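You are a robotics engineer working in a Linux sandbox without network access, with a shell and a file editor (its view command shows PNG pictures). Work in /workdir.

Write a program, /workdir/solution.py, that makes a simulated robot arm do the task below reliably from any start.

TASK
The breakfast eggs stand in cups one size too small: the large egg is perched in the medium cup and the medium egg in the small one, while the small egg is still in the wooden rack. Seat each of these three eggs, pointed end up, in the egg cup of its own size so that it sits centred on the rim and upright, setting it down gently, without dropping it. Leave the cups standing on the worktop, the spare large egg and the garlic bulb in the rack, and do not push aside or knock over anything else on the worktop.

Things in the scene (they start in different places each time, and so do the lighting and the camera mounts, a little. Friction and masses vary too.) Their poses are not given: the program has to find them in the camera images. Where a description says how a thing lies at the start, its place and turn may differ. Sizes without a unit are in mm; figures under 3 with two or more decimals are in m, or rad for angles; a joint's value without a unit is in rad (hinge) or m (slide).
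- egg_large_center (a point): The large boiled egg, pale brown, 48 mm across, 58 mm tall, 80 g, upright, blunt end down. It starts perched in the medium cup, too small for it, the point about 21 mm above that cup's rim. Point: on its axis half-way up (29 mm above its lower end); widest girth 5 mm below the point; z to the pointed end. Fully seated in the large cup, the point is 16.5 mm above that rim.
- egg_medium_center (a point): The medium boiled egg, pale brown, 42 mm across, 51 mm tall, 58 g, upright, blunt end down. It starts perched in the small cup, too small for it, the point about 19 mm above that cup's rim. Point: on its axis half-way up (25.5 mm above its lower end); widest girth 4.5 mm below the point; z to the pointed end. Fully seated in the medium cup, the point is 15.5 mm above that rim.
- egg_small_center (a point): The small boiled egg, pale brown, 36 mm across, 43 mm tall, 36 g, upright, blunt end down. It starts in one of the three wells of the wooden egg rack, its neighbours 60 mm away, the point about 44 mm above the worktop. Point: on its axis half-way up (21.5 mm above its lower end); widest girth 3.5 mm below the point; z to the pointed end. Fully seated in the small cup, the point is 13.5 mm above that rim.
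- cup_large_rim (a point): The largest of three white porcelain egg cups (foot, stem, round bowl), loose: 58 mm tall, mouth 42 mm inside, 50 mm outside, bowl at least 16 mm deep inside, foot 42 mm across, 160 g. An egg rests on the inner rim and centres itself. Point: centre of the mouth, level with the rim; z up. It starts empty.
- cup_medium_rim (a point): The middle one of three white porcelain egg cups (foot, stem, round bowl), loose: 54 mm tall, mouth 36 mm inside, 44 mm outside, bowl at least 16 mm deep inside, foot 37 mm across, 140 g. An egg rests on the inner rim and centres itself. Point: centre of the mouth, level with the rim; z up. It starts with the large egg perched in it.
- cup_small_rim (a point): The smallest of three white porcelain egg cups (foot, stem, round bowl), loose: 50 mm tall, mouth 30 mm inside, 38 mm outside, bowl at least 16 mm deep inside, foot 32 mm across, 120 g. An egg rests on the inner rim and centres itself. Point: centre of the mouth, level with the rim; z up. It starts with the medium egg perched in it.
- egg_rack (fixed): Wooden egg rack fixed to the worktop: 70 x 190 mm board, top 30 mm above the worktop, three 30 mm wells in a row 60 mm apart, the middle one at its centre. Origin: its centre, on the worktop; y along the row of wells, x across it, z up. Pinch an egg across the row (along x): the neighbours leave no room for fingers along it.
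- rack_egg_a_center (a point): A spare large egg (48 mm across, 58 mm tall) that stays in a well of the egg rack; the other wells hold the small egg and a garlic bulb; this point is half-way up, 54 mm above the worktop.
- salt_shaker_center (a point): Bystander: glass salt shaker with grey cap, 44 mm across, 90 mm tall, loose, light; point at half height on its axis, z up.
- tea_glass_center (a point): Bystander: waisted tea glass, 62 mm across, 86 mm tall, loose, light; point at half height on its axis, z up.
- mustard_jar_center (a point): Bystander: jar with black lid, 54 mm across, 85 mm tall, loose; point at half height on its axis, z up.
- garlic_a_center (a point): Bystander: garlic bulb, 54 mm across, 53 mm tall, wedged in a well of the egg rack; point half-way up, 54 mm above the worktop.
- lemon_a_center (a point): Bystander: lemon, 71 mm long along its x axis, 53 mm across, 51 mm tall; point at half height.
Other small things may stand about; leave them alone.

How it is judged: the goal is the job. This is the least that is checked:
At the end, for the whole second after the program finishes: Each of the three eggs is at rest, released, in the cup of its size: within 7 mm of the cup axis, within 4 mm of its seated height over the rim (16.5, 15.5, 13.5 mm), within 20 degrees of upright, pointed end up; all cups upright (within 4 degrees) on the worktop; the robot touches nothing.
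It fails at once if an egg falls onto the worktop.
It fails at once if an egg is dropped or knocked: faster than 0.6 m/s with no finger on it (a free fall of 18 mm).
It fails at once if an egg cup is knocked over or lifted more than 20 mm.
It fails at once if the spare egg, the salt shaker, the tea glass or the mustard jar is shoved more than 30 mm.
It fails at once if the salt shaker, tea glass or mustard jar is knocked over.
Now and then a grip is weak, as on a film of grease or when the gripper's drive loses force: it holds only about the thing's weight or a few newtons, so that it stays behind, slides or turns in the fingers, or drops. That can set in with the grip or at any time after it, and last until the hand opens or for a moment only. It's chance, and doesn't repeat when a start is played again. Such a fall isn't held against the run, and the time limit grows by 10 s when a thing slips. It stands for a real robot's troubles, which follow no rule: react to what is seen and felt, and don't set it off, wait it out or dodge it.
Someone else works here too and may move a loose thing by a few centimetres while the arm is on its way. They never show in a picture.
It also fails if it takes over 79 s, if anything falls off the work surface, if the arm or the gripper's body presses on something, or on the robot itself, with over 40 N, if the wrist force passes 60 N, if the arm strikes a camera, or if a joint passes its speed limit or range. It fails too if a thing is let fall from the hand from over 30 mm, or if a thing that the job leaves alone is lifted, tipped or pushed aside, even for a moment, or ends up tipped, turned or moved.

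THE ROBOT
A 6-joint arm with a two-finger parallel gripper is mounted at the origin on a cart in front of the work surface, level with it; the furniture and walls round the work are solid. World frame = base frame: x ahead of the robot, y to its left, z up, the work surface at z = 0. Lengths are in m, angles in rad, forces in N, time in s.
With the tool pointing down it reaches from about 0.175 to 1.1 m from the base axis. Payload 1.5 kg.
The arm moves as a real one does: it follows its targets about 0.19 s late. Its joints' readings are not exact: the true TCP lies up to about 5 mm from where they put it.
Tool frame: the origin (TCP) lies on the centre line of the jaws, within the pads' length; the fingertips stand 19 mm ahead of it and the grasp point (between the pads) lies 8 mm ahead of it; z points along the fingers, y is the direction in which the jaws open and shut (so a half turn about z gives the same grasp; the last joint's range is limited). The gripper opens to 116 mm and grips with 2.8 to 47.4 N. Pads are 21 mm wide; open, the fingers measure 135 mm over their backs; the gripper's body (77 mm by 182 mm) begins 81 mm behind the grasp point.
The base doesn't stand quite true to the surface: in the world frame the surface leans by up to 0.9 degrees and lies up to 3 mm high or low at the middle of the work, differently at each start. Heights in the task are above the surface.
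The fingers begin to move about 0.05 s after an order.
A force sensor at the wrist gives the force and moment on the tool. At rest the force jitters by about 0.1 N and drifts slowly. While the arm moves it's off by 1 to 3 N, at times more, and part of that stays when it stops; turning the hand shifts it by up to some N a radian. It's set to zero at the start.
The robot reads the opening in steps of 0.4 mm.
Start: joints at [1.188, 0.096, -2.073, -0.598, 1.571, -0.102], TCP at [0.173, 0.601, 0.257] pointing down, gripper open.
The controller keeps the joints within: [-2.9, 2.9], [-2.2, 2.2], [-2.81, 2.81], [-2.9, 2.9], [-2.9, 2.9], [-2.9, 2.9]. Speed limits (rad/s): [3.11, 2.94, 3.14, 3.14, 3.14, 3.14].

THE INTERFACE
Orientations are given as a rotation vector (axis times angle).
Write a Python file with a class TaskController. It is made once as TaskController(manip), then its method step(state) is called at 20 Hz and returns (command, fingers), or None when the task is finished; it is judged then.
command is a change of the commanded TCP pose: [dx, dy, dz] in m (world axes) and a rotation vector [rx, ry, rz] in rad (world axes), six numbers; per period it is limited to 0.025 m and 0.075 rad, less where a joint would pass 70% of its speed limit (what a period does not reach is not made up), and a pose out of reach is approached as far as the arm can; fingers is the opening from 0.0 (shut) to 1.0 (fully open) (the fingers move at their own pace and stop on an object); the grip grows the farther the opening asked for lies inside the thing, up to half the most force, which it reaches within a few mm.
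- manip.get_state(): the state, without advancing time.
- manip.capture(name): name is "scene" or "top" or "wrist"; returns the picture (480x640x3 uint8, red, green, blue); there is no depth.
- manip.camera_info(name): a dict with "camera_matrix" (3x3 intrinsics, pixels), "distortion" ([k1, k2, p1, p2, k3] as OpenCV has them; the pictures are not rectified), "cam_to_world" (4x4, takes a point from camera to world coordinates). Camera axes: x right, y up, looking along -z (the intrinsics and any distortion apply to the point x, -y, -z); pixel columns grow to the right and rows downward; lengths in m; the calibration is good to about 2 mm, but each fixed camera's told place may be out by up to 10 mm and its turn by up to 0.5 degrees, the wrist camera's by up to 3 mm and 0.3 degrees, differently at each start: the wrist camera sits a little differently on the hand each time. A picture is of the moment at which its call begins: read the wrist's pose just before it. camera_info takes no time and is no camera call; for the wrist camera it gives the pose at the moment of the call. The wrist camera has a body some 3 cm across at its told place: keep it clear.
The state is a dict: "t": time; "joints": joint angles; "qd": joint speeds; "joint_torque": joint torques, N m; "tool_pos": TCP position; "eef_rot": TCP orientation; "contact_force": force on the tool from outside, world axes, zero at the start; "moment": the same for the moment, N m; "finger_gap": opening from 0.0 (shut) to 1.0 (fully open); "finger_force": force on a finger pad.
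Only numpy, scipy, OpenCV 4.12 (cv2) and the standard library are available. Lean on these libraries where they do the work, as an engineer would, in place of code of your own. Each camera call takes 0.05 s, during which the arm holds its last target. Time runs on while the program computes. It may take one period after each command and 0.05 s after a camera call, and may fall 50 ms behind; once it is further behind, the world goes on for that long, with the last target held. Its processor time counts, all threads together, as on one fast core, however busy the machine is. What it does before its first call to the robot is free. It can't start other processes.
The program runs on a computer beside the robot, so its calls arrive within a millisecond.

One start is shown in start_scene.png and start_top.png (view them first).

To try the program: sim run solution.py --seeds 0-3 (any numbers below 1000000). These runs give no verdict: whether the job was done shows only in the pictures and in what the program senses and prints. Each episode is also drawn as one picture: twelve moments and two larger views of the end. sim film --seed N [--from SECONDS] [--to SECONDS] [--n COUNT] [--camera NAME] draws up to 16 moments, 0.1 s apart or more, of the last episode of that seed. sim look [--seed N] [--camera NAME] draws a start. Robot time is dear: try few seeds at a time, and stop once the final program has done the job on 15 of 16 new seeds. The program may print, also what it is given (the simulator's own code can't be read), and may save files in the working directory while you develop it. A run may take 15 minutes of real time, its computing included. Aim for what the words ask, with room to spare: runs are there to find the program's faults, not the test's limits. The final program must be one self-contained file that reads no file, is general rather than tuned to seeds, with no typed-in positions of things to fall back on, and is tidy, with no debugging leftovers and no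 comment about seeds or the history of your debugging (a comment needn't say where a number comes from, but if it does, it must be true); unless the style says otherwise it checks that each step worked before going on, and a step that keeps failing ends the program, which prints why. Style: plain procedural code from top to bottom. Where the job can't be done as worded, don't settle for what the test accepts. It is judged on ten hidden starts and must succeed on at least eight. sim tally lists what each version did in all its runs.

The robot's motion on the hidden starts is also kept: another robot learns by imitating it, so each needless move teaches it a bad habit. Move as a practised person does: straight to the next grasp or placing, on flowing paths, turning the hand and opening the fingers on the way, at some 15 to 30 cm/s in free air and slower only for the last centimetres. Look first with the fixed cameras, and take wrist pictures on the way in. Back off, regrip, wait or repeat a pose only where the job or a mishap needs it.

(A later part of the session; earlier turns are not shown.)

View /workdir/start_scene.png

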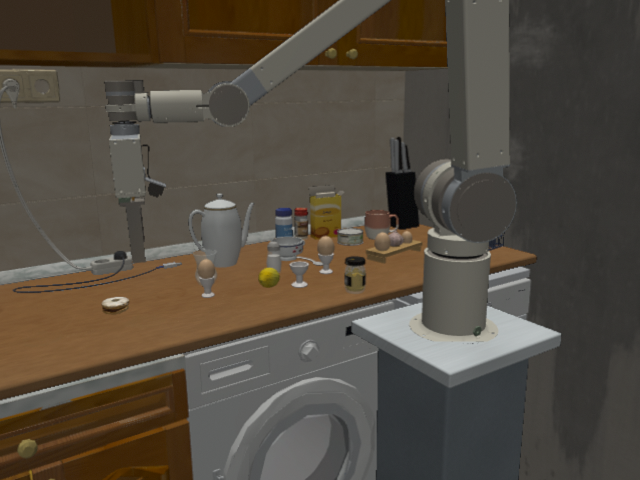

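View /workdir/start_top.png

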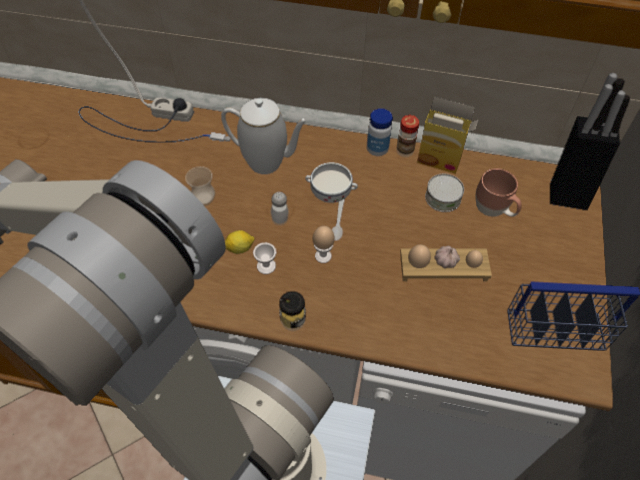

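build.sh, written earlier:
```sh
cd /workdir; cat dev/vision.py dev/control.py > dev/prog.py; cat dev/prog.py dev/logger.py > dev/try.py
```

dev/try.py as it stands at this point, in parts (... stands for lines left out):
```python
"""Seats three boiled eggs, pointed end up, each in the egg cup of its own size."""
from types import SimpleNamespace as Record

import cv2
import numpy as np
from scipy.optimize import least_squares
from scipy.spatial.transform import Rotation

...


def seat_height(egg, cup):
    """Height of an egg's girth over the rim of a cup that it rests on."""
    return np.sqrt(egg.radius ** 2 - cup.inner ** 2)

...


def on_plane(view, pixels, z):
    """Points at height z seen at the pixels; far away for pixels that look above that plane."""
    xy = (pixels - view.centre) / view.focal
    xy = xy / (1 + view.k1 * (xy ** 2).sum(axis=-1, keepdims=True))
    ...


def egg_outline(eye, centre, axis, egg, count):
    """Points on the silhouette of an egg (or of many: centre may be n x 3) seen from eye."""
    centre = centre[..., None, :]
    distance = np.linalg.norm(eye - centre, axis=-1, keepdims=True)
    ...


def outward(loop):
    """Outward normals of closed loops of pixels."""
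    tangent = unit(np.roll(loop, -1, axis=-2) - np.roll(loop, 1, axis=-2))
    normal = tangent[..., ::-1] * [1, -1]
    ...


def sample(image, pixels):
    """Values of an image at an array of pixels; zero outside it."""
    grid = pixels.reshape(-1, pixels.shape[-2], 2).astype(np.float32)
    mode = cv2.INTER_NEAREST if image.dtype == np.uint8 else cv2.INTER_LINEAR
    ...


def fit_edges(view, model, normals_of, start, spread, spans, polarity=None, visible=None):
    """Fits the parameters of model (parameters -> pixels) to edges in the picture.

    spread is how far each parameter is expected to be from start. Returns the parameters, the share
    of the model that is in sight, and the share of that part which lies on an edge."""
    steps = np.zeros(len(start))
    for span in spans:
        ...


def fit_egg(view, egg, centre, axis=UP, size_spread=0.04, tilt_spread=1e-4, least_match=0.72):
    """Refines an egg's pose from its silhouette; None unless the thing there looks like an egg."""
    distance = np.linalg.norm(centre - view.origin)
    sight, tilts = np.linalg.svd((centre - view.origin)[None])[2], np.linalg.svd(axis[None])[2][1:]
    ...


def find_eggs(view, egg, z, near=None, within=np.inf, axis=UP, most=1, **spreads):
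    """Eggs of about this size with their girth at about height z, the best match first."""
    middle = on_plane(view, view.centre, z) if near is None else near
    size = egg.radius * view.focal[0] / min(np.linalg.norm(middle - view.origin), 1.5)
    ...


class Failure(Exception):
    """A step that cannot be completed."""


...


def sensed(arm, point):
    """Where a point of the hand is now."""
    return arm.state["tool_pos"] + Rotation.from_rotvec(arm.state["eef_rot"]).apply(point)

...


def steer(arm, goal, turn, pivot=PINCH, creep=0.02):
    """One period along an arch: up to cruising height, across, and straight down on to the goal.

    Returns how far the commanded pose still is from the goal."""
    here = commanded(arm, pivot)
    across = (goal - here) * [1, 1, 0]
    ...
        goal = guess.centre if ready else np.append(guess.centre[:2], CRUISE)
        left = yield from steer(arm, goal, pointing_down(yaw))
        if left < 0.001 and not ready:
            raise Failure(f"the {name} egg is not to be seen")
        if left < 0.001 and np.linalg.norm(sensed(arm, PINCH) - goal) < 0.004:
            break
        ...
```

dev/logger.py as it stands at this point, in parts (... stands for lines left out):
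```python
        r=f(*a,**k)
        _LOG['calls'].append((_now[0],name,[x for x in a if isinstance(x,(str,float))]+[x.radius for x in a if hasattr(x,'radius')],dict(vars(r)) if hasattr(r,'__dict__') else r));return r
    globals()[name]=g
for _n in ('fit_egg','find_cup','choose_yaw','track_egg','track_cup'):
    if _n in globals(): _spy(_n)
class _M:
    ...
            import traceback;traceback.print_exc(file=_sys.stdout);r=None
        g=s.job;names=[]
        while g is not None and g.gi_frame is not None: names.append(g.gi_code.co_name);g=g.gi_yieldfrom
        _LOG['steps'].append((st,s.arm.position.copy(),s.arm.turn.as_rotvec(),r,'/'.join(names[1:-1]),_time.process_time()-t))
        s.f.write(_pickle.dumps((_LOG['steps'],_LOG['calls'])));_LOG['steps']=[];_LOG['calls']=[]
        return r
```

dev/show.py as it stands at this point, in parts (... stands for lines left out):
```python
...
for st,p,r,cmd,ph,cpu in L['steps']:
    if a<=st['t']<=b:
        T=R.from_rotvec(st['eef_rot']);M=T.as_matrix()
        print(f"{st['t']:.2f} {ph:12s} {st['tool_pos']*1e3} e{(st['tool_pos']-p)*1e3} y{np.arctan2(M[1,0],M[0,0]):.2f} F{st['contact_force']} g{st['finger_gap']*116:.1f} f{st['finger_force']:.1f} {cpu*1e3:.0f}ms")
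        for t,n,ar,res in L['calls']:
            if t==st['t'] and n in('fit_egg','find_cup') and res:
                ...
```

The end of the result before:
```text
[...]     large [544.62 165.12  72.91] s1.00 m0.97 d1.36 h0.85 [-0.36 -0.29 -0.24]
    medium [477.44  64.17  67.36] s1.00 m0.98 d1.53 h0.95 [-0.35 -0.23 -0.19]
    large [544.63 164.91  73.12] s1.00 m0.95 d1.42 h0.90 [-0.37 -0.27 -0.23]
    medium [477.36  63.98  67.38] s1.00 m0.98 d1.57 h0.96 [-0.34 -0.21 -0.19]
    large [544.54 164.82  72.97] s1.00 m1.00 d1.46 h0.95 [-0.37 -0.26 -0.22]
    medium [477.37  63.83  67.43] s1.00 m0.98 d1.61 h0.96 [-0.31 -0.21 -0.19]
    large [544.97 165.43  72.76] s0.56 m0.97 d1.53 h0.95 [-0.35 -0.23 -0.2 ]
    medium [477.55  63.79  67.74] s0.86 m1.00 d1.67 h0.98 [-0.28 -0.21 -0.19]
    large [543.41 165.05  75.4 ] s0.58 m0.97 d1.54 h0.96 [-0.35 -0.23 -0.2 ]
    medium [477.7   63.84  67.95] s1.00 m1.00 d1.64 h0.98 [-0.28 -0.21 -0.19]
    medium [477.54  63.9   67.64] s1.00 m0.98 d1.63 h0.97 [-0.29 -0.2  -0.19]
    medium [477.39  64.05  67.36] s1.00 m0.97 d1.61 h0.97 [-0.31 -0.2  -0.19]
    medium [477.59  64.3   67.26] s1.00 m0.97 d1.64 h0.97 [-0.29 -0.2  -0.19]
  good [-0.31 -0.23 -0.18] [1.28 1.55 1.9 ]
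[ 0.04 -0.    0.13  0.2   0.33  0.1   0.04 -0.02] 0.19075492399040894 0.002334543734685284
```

```bash
cd /workdir; cat > solution.py <<'E'
"""Seats three boiled eggs, pointed end up, each in the egg cup of its own size.

The fixed cameras give first guesses. On the way in, the wrist camera measures each egg and cup by
fitting its known outline. The job itself (see job, near the end) is a generator that yields one
command per period. Lengths are in m, angles in rad.
"""
from types import SimpleNamespace as Record

import cv2
import numpy as np
from scipy.optimize import least_squares
from scipy.spatial.transform import Rotation

cv2.setNumThreads(1)

UP = np.array([0.0, 0.0, 1.0])

# An egg is a half sphere (radius) below its widest girth and a half ellipsoid (tip) above it.
# Its place is always that of the girth's centre; start_z is the height of that at the start.
EGGS = {"large": Record(radius=0.024, tip=0.034, start="medium", start_z=0.070),
        "medium": Record(radius=0.021, tip=0.030, start="small", start_z=0.0645),
        "small": Record(radius=0.018, tip=0.025, start="rack", start_z=0.0405)}
CUPS = {"large": Record(height=0.058, inner=0.021, outer=0.025),
        "medium": Record(height=0.054, inner=0.018, outer=0.022),
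        "small": Record(height=0.050, inner=0.015, outer=0.019)}
SPARE_Z, WELL_PITCH = 0.049, 0.060
CLUTTER_TOP = 0.108             # the things among the cups are all lower than this

MAX_GAP, FINGERTIP, PAD_HALF_WIDTH = 0.116, 0.019, 0.0105
REACH = (0.25, 0.90)            # things are looked for this far ahead of the base
YAWS = (-1.5, 2.3)              # keeps the last joint within its range

PERIOD = 0.05
SPEED, ACCELERATION = 0.24, 1.0
TURN_RATE, TILT_RATE, TURN_ACCELERATION = 1.05, 0.7, 4.0
CRUISE = 0.150                  # height of the pinch in transit: a held egg clears the clutter
LOOKOUT = 0.250                 # height of the pinch when searching
PINCH = np.array([0.0, 0.0, FINGERTIP - 0.006])     # girth on the pads, fingertips clear of the rim
OPEN_MARGIN, SQUEEZE = 0.018, 0.005
UPRIGHT = np.radians(9)         # a seated egg that leans more than this is set right
ATTEMPTS = 6
GIVE_UP_TIME = 85.0


class Failure(Exception):
    """A step that cannot be completed."""


# ---------------------------------------------------------------- geometry

def unit(v):
    return v / np.linalg.norm(v, axis=-1, keepdims=True)


def limited(vector, most):
    return vector * min(1.0, most / max(np.linalg.norm(vector), 1e-9))


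def apart(a, b):
    """Horizontal distance."""
    return np.linalg.norm((a - b)[..., :2], axis=-1)


def at_height(place, z):
    return np.append(place[:2], z)


def bearing(vector):
    return np.arctan2(vector[1], vector[0])


def lean_of(axis):
    return np.arccos(np.clip(axis[2], -1, 1))


def circle(count):
    angle = np.arange(count) * 2 * np.pi / count
    return np.stack([np.cos(angle), np.sin(angle), np.zeros(count)], axis=1)


def hand_turn(angles):
    """The hand pointing down: camera towards the yaw, and leaning that way by the pitch."""
    yaw, pitch = angles
    return Rotation.from_euler("xyz", [np.pi, pitch, yaw])


def seat_height(egg, cup):
    """Height of an egg's girth over the rim of a cup that it rests on."""
    return np.sqrt(egg.radius ** 2 - cup.inner ** 2)


def in_reach(points):
    return (points[..., 0] > REACH[0]) & (np.hypot(points[..., 0], points[..., 1]) < REACH[1])


def egg_outline(eye, centre, axis, egg, count):
    """Points on the silhouette of an egg (or of many: centre may be n x 3) seen from eye."""
    centre = centre[..., None, :]
    distance = np.linalg.norm(eye - centre, axis=-1, keepdims=True)
    back = (eye - centre) / distance
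    side = unit(np.array([0.0, 1.0, 0.0]) - back * back[..., 1:2])
    ring, sine = circle(count), egg.radius / distance
    normal = (ring[:, :1] * side + ring[:, 1:2] * np.cross(back, side)) * np.sqrt(1 - sine ** 2) + sine * back
    along = np.maximum(normal @ axis, 0)[..., None]
    stretch = egg.tip ** 2 - egg.radius ** 2
    support = egg.radius ** 2 * normal + stretch * along * axis
    return centre + support / np.sqrt(egg.radius ** 2 + stretch * along ** 2)


def outward(loop):
    """Outward normals of closed loops of pixels."""
    normal = unit(np.roll(loop, -1, axis=-2) - np.roll(loop, 1, axis=-2))[..., ::-1] * [1, -1]
    spokes = loop - loop.mean(axis=-2, keepdims=True)
    return normal * np.sign((normal * spokes).sum(axis=-1, keepdims=True))


# ---------------------------------------------------------------- pictures

def make_view(picture, info, state):
    """A picture with its camera model, the hand's pose, and masks of worktop and eggshell colour."""
    red, green, blue = cv2.split(cv2.log(cv2.GaussianBlur(picture.astype(np.float32), (0, 0), 0.8) + 2))
    warmth = red - blue
    brown = cv2.absdiff(red - green, 0.42 * warmth) < 0.09
    wood = warmth[::6, ::6][(brown & (warmth > 0.5) & (warmth < 0.9))[::6, ::6]]
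    tint = warmth - (float(np.median(wood)) if wood.size else 0.7)      # zero on the worktop
    return Record(image=picture.astype(np.float32), tint=tint, clear=np.ones(tint.shape, np.uint8),
                  worktop=(brown & (np.abs(tint) < 0.09)).astype(np.uint8),
                  shell=(brown & (tint > -0.45) & (tint < -0.07)).astype(np.uint8),
                  focal=np.diag(info["camera_matrix"])[:2], centre=info["camera_matrix"][:2, 2],
                  k1=info["distortion"][0], origin=info["cam_to_world"][:3, 3],
                  axes=info["cam_to_world"][:3, :3] * [1, -1, -1],
                  hand=state["tool_pos"], turn=Rotation.from_rotvec(state["eef_rot"]).as_matrix())


def project(view, points):
    local = (points - view.origin) @ view.axes
    xy = local[..., :2] / np.maximum(local[..., 2:], 1e-3)
    r2 = np.minimum((xy ** 2).sum(axis=-1, keepdims=True), 2.0)
    return xy * (1 + view.k1 * r2) * view.focal + view.centre


def on_plane(view, pixels, z):
    """Points at height z seen at the pixels; far away for pixels that look above that plane."""
    xy = (pixels - view.centre) / view.focal
    xy = xy / (1 + view.k1 * (xy ** 2).sum(axis=-1, keepdims=True))
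    rays = np.concatenate([xy, np.ones_like(xy[..., :1])], axis=-1) @ view.axes.T
    return view.origin + rays * (z - view.origin[2]) / np.minimum(rays[..., 2:], -1e-3)


def sample(image, pixels):
    """Values of an image at an array of pixels; zero outside it."""
    grid = pixels.reshape(-1, pixels.shape[-2], 2).astype(np.float32)
    mode = cv2.INTER_NEAREST if image.dtype == np.uint8 else cv2.INTER_LINEAR
    return cv2.remap(image, grid, None, mode).reshape(pixels.shape[:-1] + image.shape[2:])


def hide(view, points, clear):
    """Strikes what lies behind the hull of the points from a mask of what is in sight."""
    return cv2.fillConvexPoly(clear, cv2.convexHull(project(view, points).astype(np.int32)), 0)


def hide_hand(view, gap):
    for side in (1, -1):
        finger = [(x, side * (gap / 2 + y), z) for x in (-0.011, 0.011) for y in (0, 0.012) for z in (0.02, -0.07)]
        hide(view, view.hand + np.array(finger) @ view.turn.T, view.clear)
    view.clear[int(project(view, view.hand + view.turn @ [0.011, 0, -0.055])[1]):] = 0


def share_in_sight(view, place, radius):
    return sample(view.clear, project(view, place + radius * circle(24))).mean()


# ---------------------------------------------------------------- fitting outlines

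def find_edges(view, pixels, normals, span, polarity):
    """Place and strength of the greatest step within span pixels along each normal.

    The step is one in colour or, if polarity is given, one in brightness with that sign."""
    offsets = np.arange(-span - 1, span + 1.01, 0.25)
    profile = sample(view.image, pixels[:, None] + offsets[:, None] * normals[:, None])
    step = cv2.blur(profile[:, 6:] - profile[:, :-6], (3, 1))
    if polarity is None:
        colour = profile[:, 3:-3]
        shading = colour * step.mean(axis=2, keepdims=True) / (colour.mean(axis=2, keepdims=True) + 10)
        strength = np.linalg.norm(step, axis=2) + 3 * np.linalg.norm(step - shading, axis=2)
    else:
        strength = step.sum(axis=2) * np.reshape(polarity, (-1, 1))
    best = strength.argmax(axis=1)
    peak = (best > 0) & (best < strength.shape[1] - 1)
    return pixels + offsets[best + 3, None] * normals, strength.max(axis=1) * peak


def fit_edges(view, model, normals_of, start, spread, spans, polarity=None, slack=0.8):
    """Fits the parameters of model (parameters -> pixels) to edges in the picture.

    spread is how far each parameter is expected to lie from start. Returns the parameters, the
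    share of the model that is in sight, and the share of that within slack pixels of an edge."""
    steps, identity = np.zeros(len(start)), np.eye(len(start))
    for span in spans:
        pixels = model(start + steps * spread)
        normals = normals_of(pixels)
        seen = sample(view.clear, pixels + 2 * normals) & sample(view.clear, pixels - 2 * normals) > 0
        edges, strength = find_edges(view, pixels, normals, span, polarity)
        found = seen & (strength > 20)
        weight = found * np.minimum(strength / 60, 1) ** 2
        miss = ((pixels - edges) * normals).sum(axis=1)
        moved = np.array([model(start + (steps + 0.01 * e) * spread) for e in identity])
        slope = ((moved - pixels) * normals).sum(axis=2).T / 0.01
        rows = np.vstack([slope * weight[:, None], 0.3 * identity])
        values = np.concatenate([miss * weight, 0.3 * steps])
        change = least_squares(lambda d: rows @ d + values, np.zeros(len(start)), jac=lambda d: rows.copy(),
                               loss="cauchy", f_scale=span / 4, max_nfev=10, ftol=1e-3).x
        steps, miss = steps + change, miss + slope @ change
    return start + steps * spread, seen.mean(), (found & (np.abs(miss) < slack)).sum() / max(seen.sum(), 1)


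# Edges of a finger in mm (x, y outward from the pad's face, z): from, to, and the side that is air.
FINGER_EDGES = (((8, 0, 18.65), (-8, 0, 18.65), (0, -1, 1)),
                ((10.2, 5, 19), (10.2, 8, 19), (1, 0, 1)),
                ((10.2, 8.87, 15), (10.2, 10.7, -50), (1, 1, 0)),
                ((-10.5, 0, 14), (-10.5, 0, -24), (-1, -1, 0)),
                ((-10.5, 1, -36.2), (-10.5, 2.5, -36.2), (-1, 0, -1)),
                ((-10.2, 2.8, -39), (-10.2, 2.8, -47), (-1, -1, 0)))
# Mean shift and turn of the wrist camera from its told pose, as measured from these edges.
USUAL_MOUNT_ERROR = np.array([0.0007, 0.001, 0.0024, -0.0018, -0.0055, -0.0006])


def fit_mount(view, gap):
    """The wrist camera's true pose on the hand, from the outline of the fingers in its picture."""
    mirror = np.array([[1, 1, 1], [1, -1, 1]])
    points = np.array([(np.linspace(a, b, 10) / 1000 + [0, gap / 2, 0]) * m for m in mirror for a, b, _ in FINGER_EDGES])
    air = np.array([side * m for m in mirror for _, _, side in FINGER_EDGES])

    def mount(error):
        return Record(origin=(view.origin - view.hand) @ view.turn + error[:3],
                      axes=Rotation.from_rotvec(error[3:]).as_matrix() @ view.turn.T @ view.axes,
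                      k1=view.k1, focal=view.focal, centre=view.centre)

    usual = mount(USUAL_MOUNT_ERROR)
    pixels = project(usual, points)
    normals = unit(pixels[:, -1:] - pixels[:, :1])[..., ::-1] * [1, -1]
    beside = project(usual, points + 1e-4 * air[:, None]) - pixels
    normals = (normals * np.sign((normals * beside).sum(axis=-1, keepdims=True))).reshape(-1, 2)
    error, _, match = fit_edges(view, lambda e: project(mount(e), points).reshape(-1, 2), lambda _: normals,
                                USUAL_MOUNT_ERROR, np.repeat([0.0012, 0.0012], 3), (13, 8, 4, 2), polarity=1)
    return mount(error), match


def fit_egg(view, egg, centre, axis, least_match, size_spread=0.03, tilt_spread=0.08):
    """Refines an egg's pose from its silhouette; None unless the thing there looks like an egg."""
    distance = np.linalg.norm(centre - view.origin)
    sight, tilts = np.linalg.svd((centre - view.origin)[None])[2], np.linalg.svd(axis[None])[2][1:]

    def pose(p):
        return centre + p[:3] @ sight, unit(axis + p[3:] @ tilts)

    def outline(p):
        return project(view, egg_outline(view.origin, *pose(p), egg, 64))

    size = egg.radius * view.focal[0] / distance
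    spread = np.array([size_spread * distance, 0.015, 0.015, tilt_spread, tilt_spread])
    best, seen, match = fit_edges(view, outline, outward, np.zeros(5), spread, (max(size / 4, 3), max(size / 10, 2), 1.5))
    loop = outline(best)
    rings = loop.mean(axis=0) + np.array([0.15, 0.4, 0.65, 0.88])[:, None, None] * (loop - loop.mean(axis=0))
    clear = sample(view.clear, rings) > 0
    if seen < 0.5 or match < least_match or not clear[1].any() or not clear[3].any():
        return None
    light = sample(view.image, rings)[..., 0]
    dome = np.median(light[:2][clear[:2]]) / np.percentile(light[3][clear[3]], 35)      # eggs darken to the edge
    shell = sample(view.shell, rings)[:3][clear[:3]].mean()
    if dome < 1.12 or shell < 0.6:
        return None
    return Record(centre=pose(best)[0], axis=pose(best)[1], seen=seen, match=match, shell=shell)


def find_eggs(view, egg, z, least_match, near=None, within=np.inf, axes=(UP,), tries=3, **spreads):
    """Eggs of about this size with their girth at about height z, the best match first."""
    middle = on_plane(view, view.centre, z) if near is None else near
    size = egg.radius * view.focal[0] / min(np.linalg.norm(middle - view.origin), 1.5)
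    stride, core = max(1, int(size / 7)), (int(1.1 * size) | 1,) * 2
    shell = cv2.blur((view.shell & view.clear).astype(np.float32), core)[::stride, ::stride]
    clear = cv2.blur(view.clear.astype(np.float32), core)[::stride, ::stride]
    pixels = np.argwhere((shell > 0.65 * clear) & (clear > 0.4))[:, ::-1] * float(stride)
    centres = on_plane(view, pixels, z)
    centres = centres[in_reach(centres) & (apart(centres, middle) < within)]
    if not len(centres):
        return []
    centres = centres[::1 + len(centres) // 3000]
    scores = []
    for axis in axes:
        loops = project(view, egg_outline(view.origin, centres, axis, egg, 20))
        across = outward(loops) * max(1.2, size / 9)
        step = np.log((sample(view.image, loops + across) + 10) / (sample(view.image, loops - across) + 10))
        contrast = np.abs(step[..., 1]) + 3 * np.abs(step[..., 0] - step[..., 2])
        seen = sample(view.clear, loops + across) & sample(view.clear, loops - across)
        scores.append((np.tanh(contrast / 0.35) * seen).sum(axis=1) / np.maximum(seen.sum(axis=1), 14))
    scores, pixels, eggs = np.array(scores), project(view, centres), []
    for _ in range(tries):
        if scores.max() < 0.4:
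            break
        nearby = np.linalg.norm(pixels - pixels[scores.max(axis=0).argmax()], axis=1) < size
        local = scores * nearby
        fits = [fit_egg(view, egg, centres[local[k].argmax()], axes[k], least_match, **spreads)
                for k in np.argsort(-local.max(axis=1))[:4]]
        eggs += sorted(filter(None, fits), key=lambda e: -e.match)[:1]
        scores[:, nearby] = 0
    return sorted(eggs, key=lambda e: -e.match)


def find_cup(view, cup, near, within, height_spread=0.0003):
    """The rim of an empty cup, a thin bright ring level with near; None if there is none."""
    cell = 0.001 if within < 0.1 else 0.0018
    steps = np.arange(-within - cup.outer, within + cup.outer, cell)
    plane = near + np.stack([*np.meshgrid(steps, steps), np.zeros((len(steps),) * 2)], axis=-1)
    pixels = project(view, plane)
    blue = np.log(sample(np.ascontiguousarray(view.image[..., 2]), pixels) + 10)
    clear = sample(view.clear, pixels).astype(np.float32)
    disc = cv2.getStructuringElement(cv2.MORPH_ELLIPSE, (int(0.008 / cell) | 1,) * 2)
    ridge = np.clip(cv2.morphologyEx(blue, cv2.MORPH_TOPHAT, disc) / 0.15, 0, 1) * clear
    span = np.arange(-int(cup.outer / cell), int(cup.outer / cell) + 1) * cell
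    ring = (np.abs(np.hypot(*np.meshgrid(span, span)) - (cup.inner + cup.outer) / 2) < 0.0011).astype(np.float32)
    ring /= ring.sum()
    score = cv2.filter2D(ridge, -1, ring) / np.maximum(cv2.filter2D(clear, -1, ring), 0.45)
    score[~in_reach(plane) | (apart(plane, near) > within)] = 0
    best = np.unravel_index(score.argmax(), score.shape)
    if score[best] < 0.62:
        return None
    edges = 0.988 * np.array([cup.inner, cup.outer])[:, None, None] * circle(48)     # mean radii of a 16-sided rim
    rim, seen, match = fit_edges(view, lambda p: project(view, p + edges).reshape(-1, 2),
                                 lambda loops: outward(loops.reshape(2, -1, 2)).reshape(-1, 2), plane[best],
                                 np.array([0.01, 0.01, height_spread]), (3, 2), np.repeat([1, -1], 48), slack=1.1)
    return Record(centre=rim, seen=seen, match=match, score=score[best]) if match > 0.68 else None


# ---------------------------------------------------------------- where things are

def new_belief(centre, axis=UP, support=None, measured=False):
    """What is known of an egg or cup. checked: the wrist camera has just seen it from close by."""
    return Record(centre=centre, axis=axis, support=support, measured=measured, checked=False, misses=0)


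def spot_eggs(view, egg, z):
    """Eggs in a fixed camera's picture, each taken to be at height z: place, radius, and if in a cup."""
    spotted = []
    for found in find_eggs(view, egg, z, 0.55, tries=7, size_spread=0.1, tilt_spread=1e-4):
        centre = on_plane(view, project(view, found.centre), z)
        radius = egg.radius * np.linalg.norm(centre - view.origin) / np.linalg.norm(found.centre - view.origin)
        under = centre - np.linspace(0.035, 0.065, 8)[:, None, None] * UP + 0.003 * circle(6)
        in_cup = np.mean(sample(view.tint, project(view, under)) < -0.33) > 0.6
        if found.shell > 0.85:
            spotted.append(Record(centre=centre, radius=radius, in_cup=in_cup, match=found.match))
    return spotted


def survey(top, scene):
    """First guesses, from the fixed cameras, of the eggs, the rack's row and the empty cup."""
    world = Record(eggs=dict.fromkeys(EGGS), cups=dict.fromkeys(CUPS))
    perched = Record(radius=0.0225, tip=0.032)          # between the large and the medium egg
    from_top = spot_eggs(top, perched, 0.067)
    for spotted in (spot_eggs(scene, perched, 0.067), from_top):
        in_cups = [e for e in spotted if e.in_cup and e.match > 0.68][:2]
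        divide = np.mean([e.radius for e in in_cups]) if len(in_cups) == 2 else 0.022
        for e in in_cups:
            name = "large" if e.radius > divide else "medium"
            world.eggs[name] = new_belief(at_height(e.centre, EGGS[name].start_z), support=EGGS[name].start)

    pairs = []
    for small in spot_eggs(top, EGGS["small"], EGGS["small"].start_z):
        for spare in from_top:
            spare_centre = on_plane(top, project(top, spare.centre), SPARE_Z)
            wells = apart(spare_centre, small.centre) / WELL_PITCH
            if not small.in_cup and not spare.in_cup and min(abs(wells - 1), abs(wells - 2)) < 0.2:
                sizes = abs(small.radius - EGGS["small"].radius) + abs(spare.radius - EGGS["large"].radius)
                pairs.append((small.match + spare.match - 100 * sizes, small.centre, spare_centre))
    if not pairs:
        raise Failure("the eggs in the rack are not to be seen")
    _, world.well, world.spare = max(pairs, key=lambda pair: pair[0])
    world.row = bearing(world.spare - world.well)
    world.eggs["small"] = new_belief(world.well, support="rack")

    cup = find_cup(top, CUPS["large"], on_plane(top, top.centre, CUPS["large"].height), 0.4)
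    if cup and not any(e and apart(e.centre, cup.centre) < 0.05 for e in world.eggs.values()):
        world.cups["large"] = new_belief(cup.centre)
    return world


def is_another_egg(world, name, place):
    others = [e.centre for other, e in world.eggs.items() if other != name and e and e.measured]
    return any(apart(place, other) < 0.035 for other in others + [world.spare])


def note_sighting(view, belief, found, radius):
    """Updates a belief from a wrist picture in which the thing was found, or should have been."""
    if found:
        belief.centre, belief.measured, belief.misses = found.centre, True, 0
        belief.checked = apart(view.hand, found.centre) < 0.14
    elif share_in_sight(view, belief.centre, radius) > 0.6:
        belief.misses += 1
        belief.checked &= belief.misses < 2


def track_egg(view, world, name):
    """Measures an egg again where it was, or else looks whether it has been moved."""
    egg, belief = EGGS[name], world.eggs[name]
    found = fit_egg(view, egg, belief.centre, belief.axis, 0.7) if belief and belief.measured else None
    if not found or np.linalg.norm(found.centre - belief.centre) > 0.008:
        if belief and belief.support == "rack":
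            candidates = find_eggs(view, egg, belief.centre[2], 0.7, belief.centre, 0.04)
        elif belief and belief.measured:
            candidates = find_eggs(view, egg, belief.centre[2], 0.86, belief.centre, 0.08, (belief.axis,))
        else:
            candidates = find_eggs(view, egg, egg.start_z, 0.88)
        z = belief.centre[2] if belief else egg.start_z
        found = next((e for e in candidates if abs(e.centre[2] - z) < 0.016 and lean_of(e.axis @ np.eye(3)) < 9
                      and not is_another_egg(world, name, e.centre)), None)
    if found and not belief:
        belief = world.eggs[name] = new_belief(found.centre, support=egg.start)
    if belief:
        note_sighting(view, belief, found, egg.radius)
    if found:
        belief.axis = found.axis


def track_cup(view, world, name):
    """Measures an empty cup again; its height only from a picture that shows most of the rim."""
    cup, belief = CUPS[name], world.cups[name]
    if belief and belief.misses < 3:
        found = find_cup(view, cup, belief.centre, 0.07)
    else:
        found = find_cup(view, cup, on_plane(view, view.centre, cup.height), 0.27)
    if found and found.seen > 0.7:
        found = find_cup(view, cup, found.centre, 0.006, height_spread=0.006)
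    expected = found and belief and belief.measured and apart(found.centre, belief.centre) < 0.005
    if found and not expected:
        others = [b.centre for other, b in world.cups.items() if other != name and b]
        others += [b.centre for other, b in world.eggs.items() if other != name and b and b.measured]
        if found.score < 0.75 or found.seen < 0.45 or any(apart(found.centre, o) < 0.035 for o in others):
            found = None
    if found and (found.seen < 0.35 or abs(found.centre[2] - cup.height) > 0.015):
        found = None
    if found and not belief:
        belief = world.cups[name] = new_belief(found.centre)
    if belief:
        note_sighting(view, belief, found, cup.outer)


def find_stray_egg(view, world, name, least_match):
    """An egg in any attitude, in a cup, in the rack's free well or on the worktop; None if not in the picture."""
    egg = EGGS[name]
    leaning = [UP] + [np.cos(lean) * UP + np.sin(lean) * way for lean in (0.8, 1.6) for way in circle(8)]
    lying = [unit(way - 0.15 * UP) for way in circle(8)]
    places = [(size, b.centre + seat_height(egg, CUPS[size]) * UP, 0.02, leaning)
              for size, b in world.cups.items() if b and CUPS[size].inner < egg.radius]
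    places += [("rack", world.well, 0.02, leaning)] * (name == "small")
    places += [(None, on_plane(view, view.centre, egg.radius), np.inf, lying + [UP])]
    for support, near, within, axes in places:
        if support and is_another_egg(world, name, near):
            continue
        for e in find_eggs(view, egg, near[2], least_match, near, within, axes, 1 if support else 4, tilt_spread=0.3):
            if abs(e.centre[2] - near[2]) < 0.06 * np.linalg.norm(e.centre - view.origin) \
                    and not is_another_egg(world, name, e.centre):
                return new_belief(e.centre, e.axis, support, measured=True)
    return None


def lookouts(world, place):
    """Where to hold the hand, one after the other, to look for a thing that was expected at place."""
    known = [b.centre for b in (*world.eggs.values(), *world.cups.values()) if b and apart(b.centre, place) > 0.1]
    return [at_height(p, LOOKOUT) for p in [place] + sorted(known, key=lambda p: apart(p, place))[:3]]


# ---------------------------------------------------------------- room for the hand

def hand_points(opening):
    """Points on and just round the open hand, in the tool frame, and how much a clash at each matters."""
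    fingers = [(x, side * (opening / 2 + y), z, weight) for side in (1, -1) for x in (-0.014, 0, 0.014)
               for y, weight in ((0.004, 1.0), (0.011, 0.5), (0.019, 0.1)) for z in (0.018, -0.002, -0.022, -0.042)]
    slides = [(x, side * (opening / 2 + y), -0.052, 0.5) for side in (1, -1) for x in (-0.014, 0.014) for y in (0.03, 0.05)]
    body = [(x, y, z, 0.5) for x in (-0.04, 0, 0.04) for y in np.linspace(-0.095, 0.095, 7) for z in (-0.07, -0.11)]
    camera = [(x, y, z, 0.5) for x in (0.07, 0.105) for y in (-0.015, 0.035) for z in (-0.135, -0.18)]
    table = np.array(fingers + slides + body + camera)
    return table[:, :3], table[:, 3]


def crowding(arm, place, pinch, opening, choices):
    """For each (yaw, pitch), how much of the hand would be where no picture shows bare worktop behind it."""
    local, weights = hand_points(opening)
    points = place + np.array([hand_turn(angles).apply(local - pinch) for angles in choices])
    own = np.vstack([at_height(place, z) + 0.029 * circle(12) for z in (0, place[2] + 0.022)])
    seen, free = np.zeros(points.shape[:2], bool), points[..., 2] > CLUTTER_TOP
    for view in [v for v in arm.views if apart(v.origin, place) < 0.2][-6:]:
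        pixels = project(view, points)
        clear = sample(hide(view, own, view.clear.copy()), pixels) > 0
        seen |= clear
        free |= clear & (sample(view.worktop, pixels) > 0)
    return (seen & ~free) @ weights


def arm_allows(place, angles):
    """False where the last joint would run out, or the wrist would lean into the arm's base or the wall."""
    yaw, pitch = angles
    lean = np.sin(pitch) * np.array([np.cos(yaw), np.sin(yaw)])
    return (YAWS[0] <= yaw <= YAWS[1] and abs(yaw - bearing(place)) < 2.75
            and lean @ unit(place[:2]) > -0.12 and (lean[0] < 0.1 or place[0] + 0.4 * lean[0] < 0.72))


def best_angles(arm, place, pinch, egg, choices, costs, current):
    """The cheapest of the choices of (yaw, pitch), counting lack of room; the current one is favoured."""
    allowed = np.array([arm_allows(place, angles) for angles in choices])
    choices, costs = np.array(choices)[allowed], np.array(costs)[allowed]
    costs = costs + 2.0 * crowding(arm, place, pinch, 2 * egg.radius + OPEN_MARGIN, choices)
    if current is not None:
        costs += 0.6 * np.abs(choices - current).sum(axis=1)
    return choices[costs.argmin()]


def yaws_round(yaw):
    return yaw + np.arange(-22, 23) * np.pi / 18


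def plan_grasp(arm, world, name, start_yaw, current):
    """The hand's (yaw, pitch) for gripping an egg, and where between the pads its girth is to be."""
    egg, belief = EGGS[name], world.eggs[name]
    lean = lean_of(belief.axis)
    ahead = unit((world.cups[name] or world.eggs["small"]).centre[:2] - belief.centre[:2] + 1e-9)

    def cost(yaw):          # turning the hand, and having the camera trail on the way to the cup
        return abs(yaw - start_yaw) + 1.8 * max(0.0, -ahead @ [np.cos(yaw), np.sin(yaw)] - 0.15)

    if belief.support == "rack":
        yaws = [y for y in world.row + np.pi * np.arange(-1, 3) if arm_allows(belief.centre, (y, 0))]
        return np.array([min(yaws, key=cost), 0.0]), PINCH
    if lean < 2 * UPRIGHT:
        yaws = yaws_round(start_yaw)
        return best_angles(arm, belief.centre, PINCH, egg, [(y, 0) for y in yaws], list(map(cost, yaws)), current), PINCH

    # The jaws close across a leaning egg. Righting it is shared between this pitch and that of setting it down.
    most = min(lean / 2, 0.38) if belief.support else min(lean - 0.6, 0.8)
    choices, costs = [], []
    for half_turns in range(-1, 3):
        for pitch in np.linspace(0, max(most, 0), 5):
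            choices.append((bearing(belief.axis) + half_turns * np.pi, pitch * (-1) ** half_turns))
            costs.append(0.3 * abs(choices[-1][0] - start_yaw) - 4 * pitch)
    angles = best_angles(arm, belief.centre, PINCH, egg, choices, costs, current)
    towards = np.sign(np.cos(angles[0] - bearing(belief.axis)))
    return angles, PINCH + [0.0 if belief.support else -0.005 * towards, 0, 0.001]


def plan_setting_down(arm, name, held, seat, start_yaw, current):
    """The hand's (yaw, pitch) that brings a held egg as near to upright as there is room for."""
    egg = EGGS[name]
    needed = np.arctan2(-held.axis[0], -held.axis[2])
    pitches = np.clip(needed, -0.85, 0.85) * np.linspace(1, 0, 7) if abs(needed) > UPRIGHT / 2 else np.zeros(1)
    below = ((FINGERTIP - held.centre[2]) * np.cos(pitches)
             + PAD_HALF_WIDTH * np.abs(np.sin(pitches)) - held.centre[0] * np.sin(pitches))
    pitches = pitches[(below < seat_height(egg, CUPS[name]) - 0.0012) | (pitches == 0)][:4]
    choices = [(yaw, pitch) for yaw in yaws_round(start_yaw) for pitch in pitches]
    costs = [abs(yaw - start_yaw) + 8 * abs(needed - pitch) for yaw, pitch in choices]
    return best_angles(arm, seat, held.centre, egg, choices, costs, current)


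# ---------------------------------------------------------------- moving the hand

def sensed(arm, point):
    """Where a point of the hand is now."""
    return arm.state["tool_pos"] + Rotation.from_rotvec(arm.state["eef_rot"]).apply(point)


def aimed(arm, point):
    """Where a point of the hand will be once the arm has caught up with its commands."""
    return arm.position + arm.sag + hand_turn(arm.angles).apply(point)


def gap_of(state):
    return state["finger_gap"] * MAX_GAP


def drive(arm, velocity=np.zeros(3), rates=np.zeros(2), pivot=PINCH):
    """One command that moves the pivot at this velocity and turns the hand about it at these rates."""
    now = arm.manip.get_state()["t"]
    if now > GIVE_UP_TIME:
        raise Failure("out of time")
    # Time spent on a picture is made up over the next few periods, so that the speed stays even.
    dt = np.clip(now + PERIOD - arm.clock, PERIOD, 1.35 * PERIOD)
    arm.clock = max(arm.clock + dt, now - PERIOD)
    arm.velocity = arm.velocity + limited(velocity - arm.velocity, ACCELERATION * dt)
    arm.rates = arm.rates + limited(rates - arm.rates, TURN_ACCELERATION * dt)
    before, after = hand_turn(arm.angles), hand_turn(arm.angles + arm.rates * dt)
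    shift = arm.velocity * dt + before.apply(pivot) - after.apply(pivot)
    arm.position, arm.angles = arm.position + shift, arm.angles + arm.rates * dt
    arm.trail = arm.trail[-11:] + [(now, arm.position)]
    yield np.append(shift, (after * before.inv()).as_rotvec()), float(np.clip(arm.opening / MAX_GAP, 0, 1))

    # The arm follows about a quarter of a second late; what then remains is friction and sag.
    times, positions = zip(*arm.trail)
    recent = np.array(positions)[np.maximum(np.searchsorted(times, arm.state["t"] - np.arange(0.14, 0.36, 0.05)) - 1, 0)]
    calm = np.clip(1 - np.abs(recent[0] - recent[-1]) / 0.012, 0, 1) * (np.linalg.norm(recent[0] - recent[-1]) < 0.035)
    arm.sag = arm.sag + 0.2 * calm * (np.clip(arm.state["tool_pos"] - recent.mean(axis=0), -0.008, 0.008) - arm.sag)


def steer(arm, goal, angles, pivot=PINCH, creep=0.02):
    """One period along an arch: up to cruising height, across, and straight down on to the goal.

    Returns how far the commands still are from the goal."""
    here = aimed(arm, pivot)
    across, turns = (goal - here) * [1, 1, 0], angles - arm.angles
    distance = np.linalg.norm(across)
    remaining = distance + np.abs(turns) @ [0.02, 0.01]
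    climb = min(goal[2] + 0.5 * np.sqrt(max(remaining - 0.0025, 0)), max(CRUISE, here[2], goal[2])) - here[2]
    free = 1.0 if here[2] > CRUISE - 0.015 else np.clip(1 - (climb - 0.015) / 0.03, 0, 1)
    velocity = limited(across / 0.13, free * min(SPEED, np.sqrt(0.9 * ACCELERATION * distance)))
    vertical = min(0.2, abs(climb) / 0.11, np.sqrt(1.2 * ACCELERATION * abs(climb)))
    velocity[2] = vertical if climb > 0 else -min(vertical, creep + 2.8 * (here[2] - goal[2]))
    velocity = limited(velocity, SPEED)

    if abs(turns[0]) > 0.5:         # a large turn is made with the hand upright
        turns = np.array([turns[0] * (abs(arm.angles[1]) < 0.15), -arm.angles[1]])
    rates = np.sign(turns) * np.minimum(np.abs(turns) / 0.13, np.sqrt(TURN_ACCELERATION * np.abs(turns)))
    rates = limited(np.clip(rates, [-TURN_RATE, -TILT_RATE], [TURN_RATE, TILT_RATE]), free * TURN_RATE)
    base_rate = (here[0] * velocity[1] - here[1] * velocity[0]) / (here[:2] @ here[:2])
    rates[0] = np.clip(rates[0], base_rate - 1.35, base_rate + 1.35)        # the last joint's speed
    yield from drive(arm, velocity, rates, pivot)
    return np.linalg.norm(goal - aimed(arm, pivot)) + 0.02 * np.abs(angles - arm.angles).sum()


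def stop_descent(arm):
    """Takes back the part of a descent that the arm has not yet made."""
    back = np.clip(arm.state["tool_pos"][2] - arm.position[2] - arm.sag[2], 0, 0.02) * UP
    arm.position, arm.velocity, arm.rates = arm.position + back, np.zeros(3), np.zeros(2)
    yield np.append(back, np.zeros(3)), float(arm.opening / MAX_GAP)


def look(arm, camera="wrist"):
    state, info = arm.manip.get_state(), arm.manip.camera_info(camera)
    view = make_view(arm.manip.capture(camera), info, state)
    if camera == "wrist":
        if arm.mount_match < 0.9 and state["finger_force"] < 0.1:
            mount, match = fit_mount(view, gap_of(state))
            if match > arm.mount_match:
                arm.mount, arm.mount_match = mount, match
        view.origin, view.axes = view.hand + view.turn @ arm.mount.origin, view.turn @ arm.mount.axes
        hide_hand(view, gap_of(state))
        arm.last_picture = state["t"]
        if not arm.views or np.linalg.norm(view.origin - arm.views[-1].origin) > 0.025:
            arm.views = arm.views[-39:] + [view]
    return view


def picture_due(arm):
    return arm.state["t"] - arm.last_picture > 0.19


def pushed_up(arm):
    """How much more the hand is being pushed up than in the last half second."""
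    return arm.forces[-1] - np.median(arm.forces)


# ---------------------------------------------------------------- the job

def approach(arm, world, name):
    """Brings the open fingers round an egg, watching it on the way. Returns the pinch, or None if it is gone."""
    egg, start_yaw, angles, pinch, tour = EGGS[name], arm.angles[0], None, PINCH, None
    while True:
        belief, high = world.eggs[name], aimed(arm, pinch)[2] > CRUISE - 0.035
        if belief and (angles is None or high and arm.state["t"] - arm.last_picture < 0.14):
            angles, pinch = plan_grasp(arm, world, name, start_yaw, angles)
        if high:
            arm.opening = 2 * egg.radius + OPEN_MARGIN
        if belief and belief.checked:
            goal = belief.centre
        elif tour and not (belief and belief.measured and belief.misses == 0):
            goal = tour[0]
        else:
            nearest = belief or world.eggs["medium"] or world.cups["large"] or world.eggs["small"]
            goal = at_height(nearest.centre, CRUISE)
        left = yield from steer(arm, goal, arm.angles if angles is None else angles, pinch)
        offset = sensed(arm, pinch) - goal

        if belief and belief.checked:
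            if offset[2] < 0.04 and pushed_up(arm) > 8:
                print(f"The fingers touched something beside the {name} egg.")
                yield from stop_descent(arm)
                return None
            if left < 0.002 and np.linalg.norm(offset) < 0.003:
                return pinch
        elif np.linalg.norm(offset) < 0.01 and (not belief or belief.misses > 2 or tour):
            if belief and belief.support is None:
                return None
            tour = lookouts(world, goal) if tour is None else tour[1:]
            if not tour:
                raise Failure(f"the {name} egg is not to be seen")
        if picture_due(arm) and (np.linalg.norm(offset) > 0.012 or not (belief and belief.checked)):
            view = look(arm)
            track_egg(view, world, name)
            if name == "large" and view.hand[2] > CRUISE - 0.02:        # the next things needed are in sight too
                if len(arm.views) % 2:
                    track_cup(view, world, "large")
                else:
                    track_egg(view, world, "medium")


def grip(arm, world, name, pinch):
    """Closes the fingers on an egg. Returns its pose in the hand, or None if the grip is not sound."""
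    egg, belief = EGGS[name], world.eggs[name]
    arm.opening = 2 * egg.radius - SQUEEZE
    deadline = arm.state["t"] + 0.7
    while arm.state["finger_force"] < 12:
        if arm.state["t"] > deadline:
            print(f"The grip on the {name} egg is weak or empty.")
            return None
        yield from steer(arm, belief.centre, arm.angles, pinch)
    if not -0.003 < gap_of(arm.state) - 2 * egg.radius < 0.006:
        print(f"What the fingers hold is not as wide as the {name} egg.")
        return None
    if belief.support == "rack":
        world.well = belief.centre
    elif belief.support:
        rim = belief.centre - seat_height(egg, CUPS[belief.support]) * UP
        if lean_of(belief.axis) > 0.5 and world.cups[belief.support]:
            rim = world.cups[belief.support].centre
        world.cups[belief.support] = new_belief(rim, measured=True)
        world.cups[belief.support].checked = belief.support == name
    turn = Rotation.from_rotvec(arm.state["eef_rot"]).inv()
    return Record(centre=turn.apply(belief.centre - arm.state["tool_pos"]) * [1, 0, 1],
                  axis=turn.apply(belief.axis), width=gap_of(arm.state))


def still_held(arm, held):
    return gap_of(arm.state) > held.width - 0.003


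def watch_held_egg(view, egg, held):
    """Follows an egg that slides or turns in the fingers, and strikes it from what is in sight."""
    found = fit_egg(view, egg, view.hand + view.turn @ held.centre, view.turn @ held.axis, 0.75, 0.02, 0.15)
    if found:
        held.centre, held.axis = (found.centre - view.hand) @ view.turn, found.axis @ view.turn
    hide(view, egg_outline(view.origin, view.hand + view.turn @ held.centre, view.turn @ held.axis, egg, 24), view.clear)


def carry(arm, world, name, held):
    """Takes an egg to just above its seat, watching it and the cup. Returns the seat, or None if it is lost."""
    egg, start_yaw, tour = EGGS[name], arm.angles[0], None
    angles = plan = None
    while still_held(arm, held):
        belief, high = world.cups[name], aimed(arm, held.centre)[2] > CRUISE - 0.035
        if belief:
            seat = belief.centre + seat_height(egg, CUPS[name]) * UP
            if plan is None or high and arm.state["t"] - arm.last_picture < 0.14:
                plan = plan_setting_down(arm, name, held, seat, start_yaw, plan)
        if belief and belief.checked:
            goal, angles = seat + (0.002 + 0.003 * abs(plan[1])) * UP, plan
        else:
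            angles = np.array([plan[0] if belief else start_yaw, 0.0])
            if tour and not (belief and belief.measured and belief.misses == 0):
                goal = tour[0]
            else:
                goal = at_height((belief or world.eggs["medium"] or world.eggs["small"]).centre, CRUISE)
        left = yield from steer(arm, goal, angles, held.centre, creep=0.012)
        offset = sensed(arm, held.centre) - goal

        if belief and belief.checked:
            if left < 0.002 or np.linalg.norm(offset) < 0.03 and arm.velocity[2] < 0 and pushed_up(arm) > 8:
                return seat
        elif np.linalg.norm(offset) < 0.01:
            arm.waited += 1
            if tour or arm.waited > 8:
                behind = goal - 0.05 * np.array([np.cos(angles[0]), np.sin(angles[0]), 0])      # clear of the held egg
                tour, arm.waited = [behind] + lookouts(world, behind) if tour is None else tour[1:], 0
                if not tour:
                    raise Failure(f"the {name} cup is not to be seen")
        if picture_due(arm) and (np.linalg.norm(offset) > 0.015 or not (belief and belief.checked)):
            view = look(arm)
            watch_held_egg(view, egg, held)
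            track_cup(view, world, name)
    print(f"The {name} egg has slipped from the fingers.")
    return None


def set_down(arm, name, held, seat):
    """Lowers an egg until the cup is felt to bear it. False if something stops it well above its seat."""
    while still_held(arm, held):
        above = sensed(arm, held.centre)[2] - seat[2]
        if pushed_up(arm) > (1.3 if above < 0.003 else 4):
            if above > 0.006:
                print(f"The {name} egg has touched down above its seat.")
                yield from stop_descent(arm)
                return False
            break
        if above < -0.002:
            break
        deep = aimed(arm, held.centre)[2] < seat[2] - 0.003
        yield from drive(arm, -0.003 * UP if deep else -0.009 * UP)
    return True


def let_go(arm, name):
    width = 2 * EGGS[name].radius
    arm.opening = width + OPEN_MARGIN
    yield from stop_descent(arm)
    deadline = arm.state["t"] + 1.5
    while gap_of(arm.state) < width + 0.004:
        if arm.state["t"] > deadline:
            raise Failure("the fingers do not open")
        yield from drive(arm)


def inspect(arm, world, name, seat):
    """Looks at an egg as the hand rises from it. Returns how it sits in its cup, or None if it is not there."""
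    belief, found = world.eggs[name], None
    above = at_height(aimed(arm, PINCH), CRUISE)
    for _ in range(3):
        for _ in range(5):
            yield from steer(arm, above, arm.angles)
        found = fit_egg(look(arm), EGGS[name], belief.centre, belief.axis, 0.7, tilt_spread=0.15)
        if found:
            break
    if not found or apart(found.centre, seat) > 0.006 or abs(found.centre[2] - seat[2]) > 0.006:
        return None
    return new_belief(found.centre, found.axis, name, measured=True)


def find_again(arm, world, name):
    """After a mishap: looks for an egg, from where the hand is and then from higher up, until it is seen at rest."""
    here = aimed(arm, PINCH)
    tour = [here] + lookouts(world, here)
    last, fixed_cameras_used, looks = None, False, 0
    while tour:
        angles = np.array([arm.angles[0], 0.0]) if tour[0][2] >= LOOKOUT else arm.angles
        if (yield from steer(arm, tour[0], angles)) > 0.01 or not picture_due(arm):
            continue
        found = find_stray_egg(look(arm), world, name, 0.82)
        if found and last and np.linalg.norm(found.centre - last.centre) < 0.003:
            found.checked = apart(found.centre, sensed(arm, PINCH)) < 0.03
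            return found
        last, looks = found, looks + 1
        if not found and looks > 1:
            if tour[0][2] >= LOOKOUT and not fixed_cameras_used:
                hints = [find_stray_egg(look(arm, camera), world, name, 0.7) for camera in ("top", "scene")]
                tour[1:1] = [at_height(hint.centre, LOOKOUT) for hint in hints if hint]
                fixed_cameras_used = True
            tour, looks = tour[1:], 0
    raise Failure(f"the {name} egg is not to be found")


def seat_egg(arm, world, name):
    """Picks an egg up and sets it in its cup, again if need be, until it is seen to sit upright."""
    for _ in range(ATTEMPTS):
        pinch = yield from approach(arm, world, name)
        held = None if pinch is None else (yield from grip(arm, world, name, pinch))
        seat = None
        for _ in range(3 if held else 0):
            seat = yield from carry(arm, world, name, held)
            if seat is None or (yield from set_down(arm, name, held, seat)):
                break
            world.cups[name].checked = False
        else:
            if held:
                raise Failure(f"the {name} egg does not go down into its cup")
        if seat is not None:
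            axis = Rotation.from_rotvec(arm.state["eef_rot"]).apply(held.axis)
            world.eggs[name] = new_belief(sensed(arm, held.centre), axis, name, measured=True)
        yield from let_go(arm, name)

        seated = None if seat is None else (yield from inspect(arm, world, name, seat))
        if seated:
            world.eggs[name] = seated
            if lean_of(seated.axis) < UPRIGHT:
                return
            print(f"The {name} egg leans by {np.degrees(lean_of(seated.axis)):.0f} degrees in its cup.")
        else:
            world.eggs[name] = yield from find_again(arm, world, name)
    raise Failure(f"the {name} egg is not seated after {ATTEMPTS} attempts")


def job(arm):
    try:
        top, scene = look(arm, "top"), look(arm, "scene")
        look(arm, "wrist")
        world = survey(top, scene)
        for name in EGGS:       # largest first: each egg frees the cup for the next
            yield from seat_egg(arm, world, name)
        above = at_height(aimed(arm, PINCH), CRUISE)
        while (yield from steer(arm, above, arm.angles)) > 0.003:
            pass
        print("All three eggs are seated.")
    except Failure as why:
        print(f"Stopped: {why}.")


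class TaskController:
    def __init__(self, manip):
        state = manip.get_state()
        position = np.array(state["tool_pos"])
        yaw = bearing(Rotation.from_rotvec(state["eef_rot"]).apply([1.0, 0.0, 0.0]))
        self.arm = Record(manip=manip, state=state, position=position, angles=np.array([yaw, 0.0]), opening=MAX_GAP,
                          velocity=np.zeros(3), rates=np.zeros(2), sag=np.zeros(3), trail=[(0.0, position)], clock=0.0,
                          forces=[], mount=None, mount_match=-1.0, views=[], last_picture=0.0, waited=0)
        self.job = job(self.arm)

    def step(self, state):
        self.arm.state = state
        self.arm.forces = self.arm.forces[-9:] + [state["contact_force"][2]]
        return next(self.job, None)
E
python3 - <<'E'
s=open('/workdir/dev/logger.py').read()
s=s.replace("s.arm.turn.as_rotvec()","np.r_[s.arm.angles,s.arm.sag]").replace("'choose_yaw','track_egg','track_cup'","'best_angles','inspect_'").replace("names[1:-1]","names[2:3]")
open('/workdir/dev/logger.py','w').write(s)
s=open('/workdir/dev/show.py').read()
s=s.replace("y{np.arctan2(M[1,0],M[0,0]):.2f}","y{r[0]:.2f} p{r[1]:.2f} sag{r[2:]*1e3}")
open('/workdir/dev/show.py','w').write(s)
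E
echo 'cd /workdir; cat solution.py dev/logger.py > dev/try.py' > dev/build.sh; sh dev/build.sh; sim run dev/try.py --seeds 1; sim run dev/try.py --seeds 4
```

```text
seed 1: ran (24.21 s, 0.21 s of it while the program computed)
  peaks (forces smoothed over 0.04 s; joint_speed as a share of its limit): {'wrist_N': 10.17, 'joint_speed': 0.48}
  printed:
    log 77166
    All three eggs are seated.
seed 1 drawn, picture: /workdir/pics/film_14_1.png
1 run
seed 4: ran (21.13 s, 0.18 s of it while the program computed)
  peaks (forces smoothed over 0.04 s; joint_speed as a share of its limit): {'wrist_N': 4.77, 'joint_speed': 0.48}
  printed:
    log 78062
    All three eggs are seated.
seed 4 drawn, picture: /workdir/pics/film_15_4.png
1 run
```

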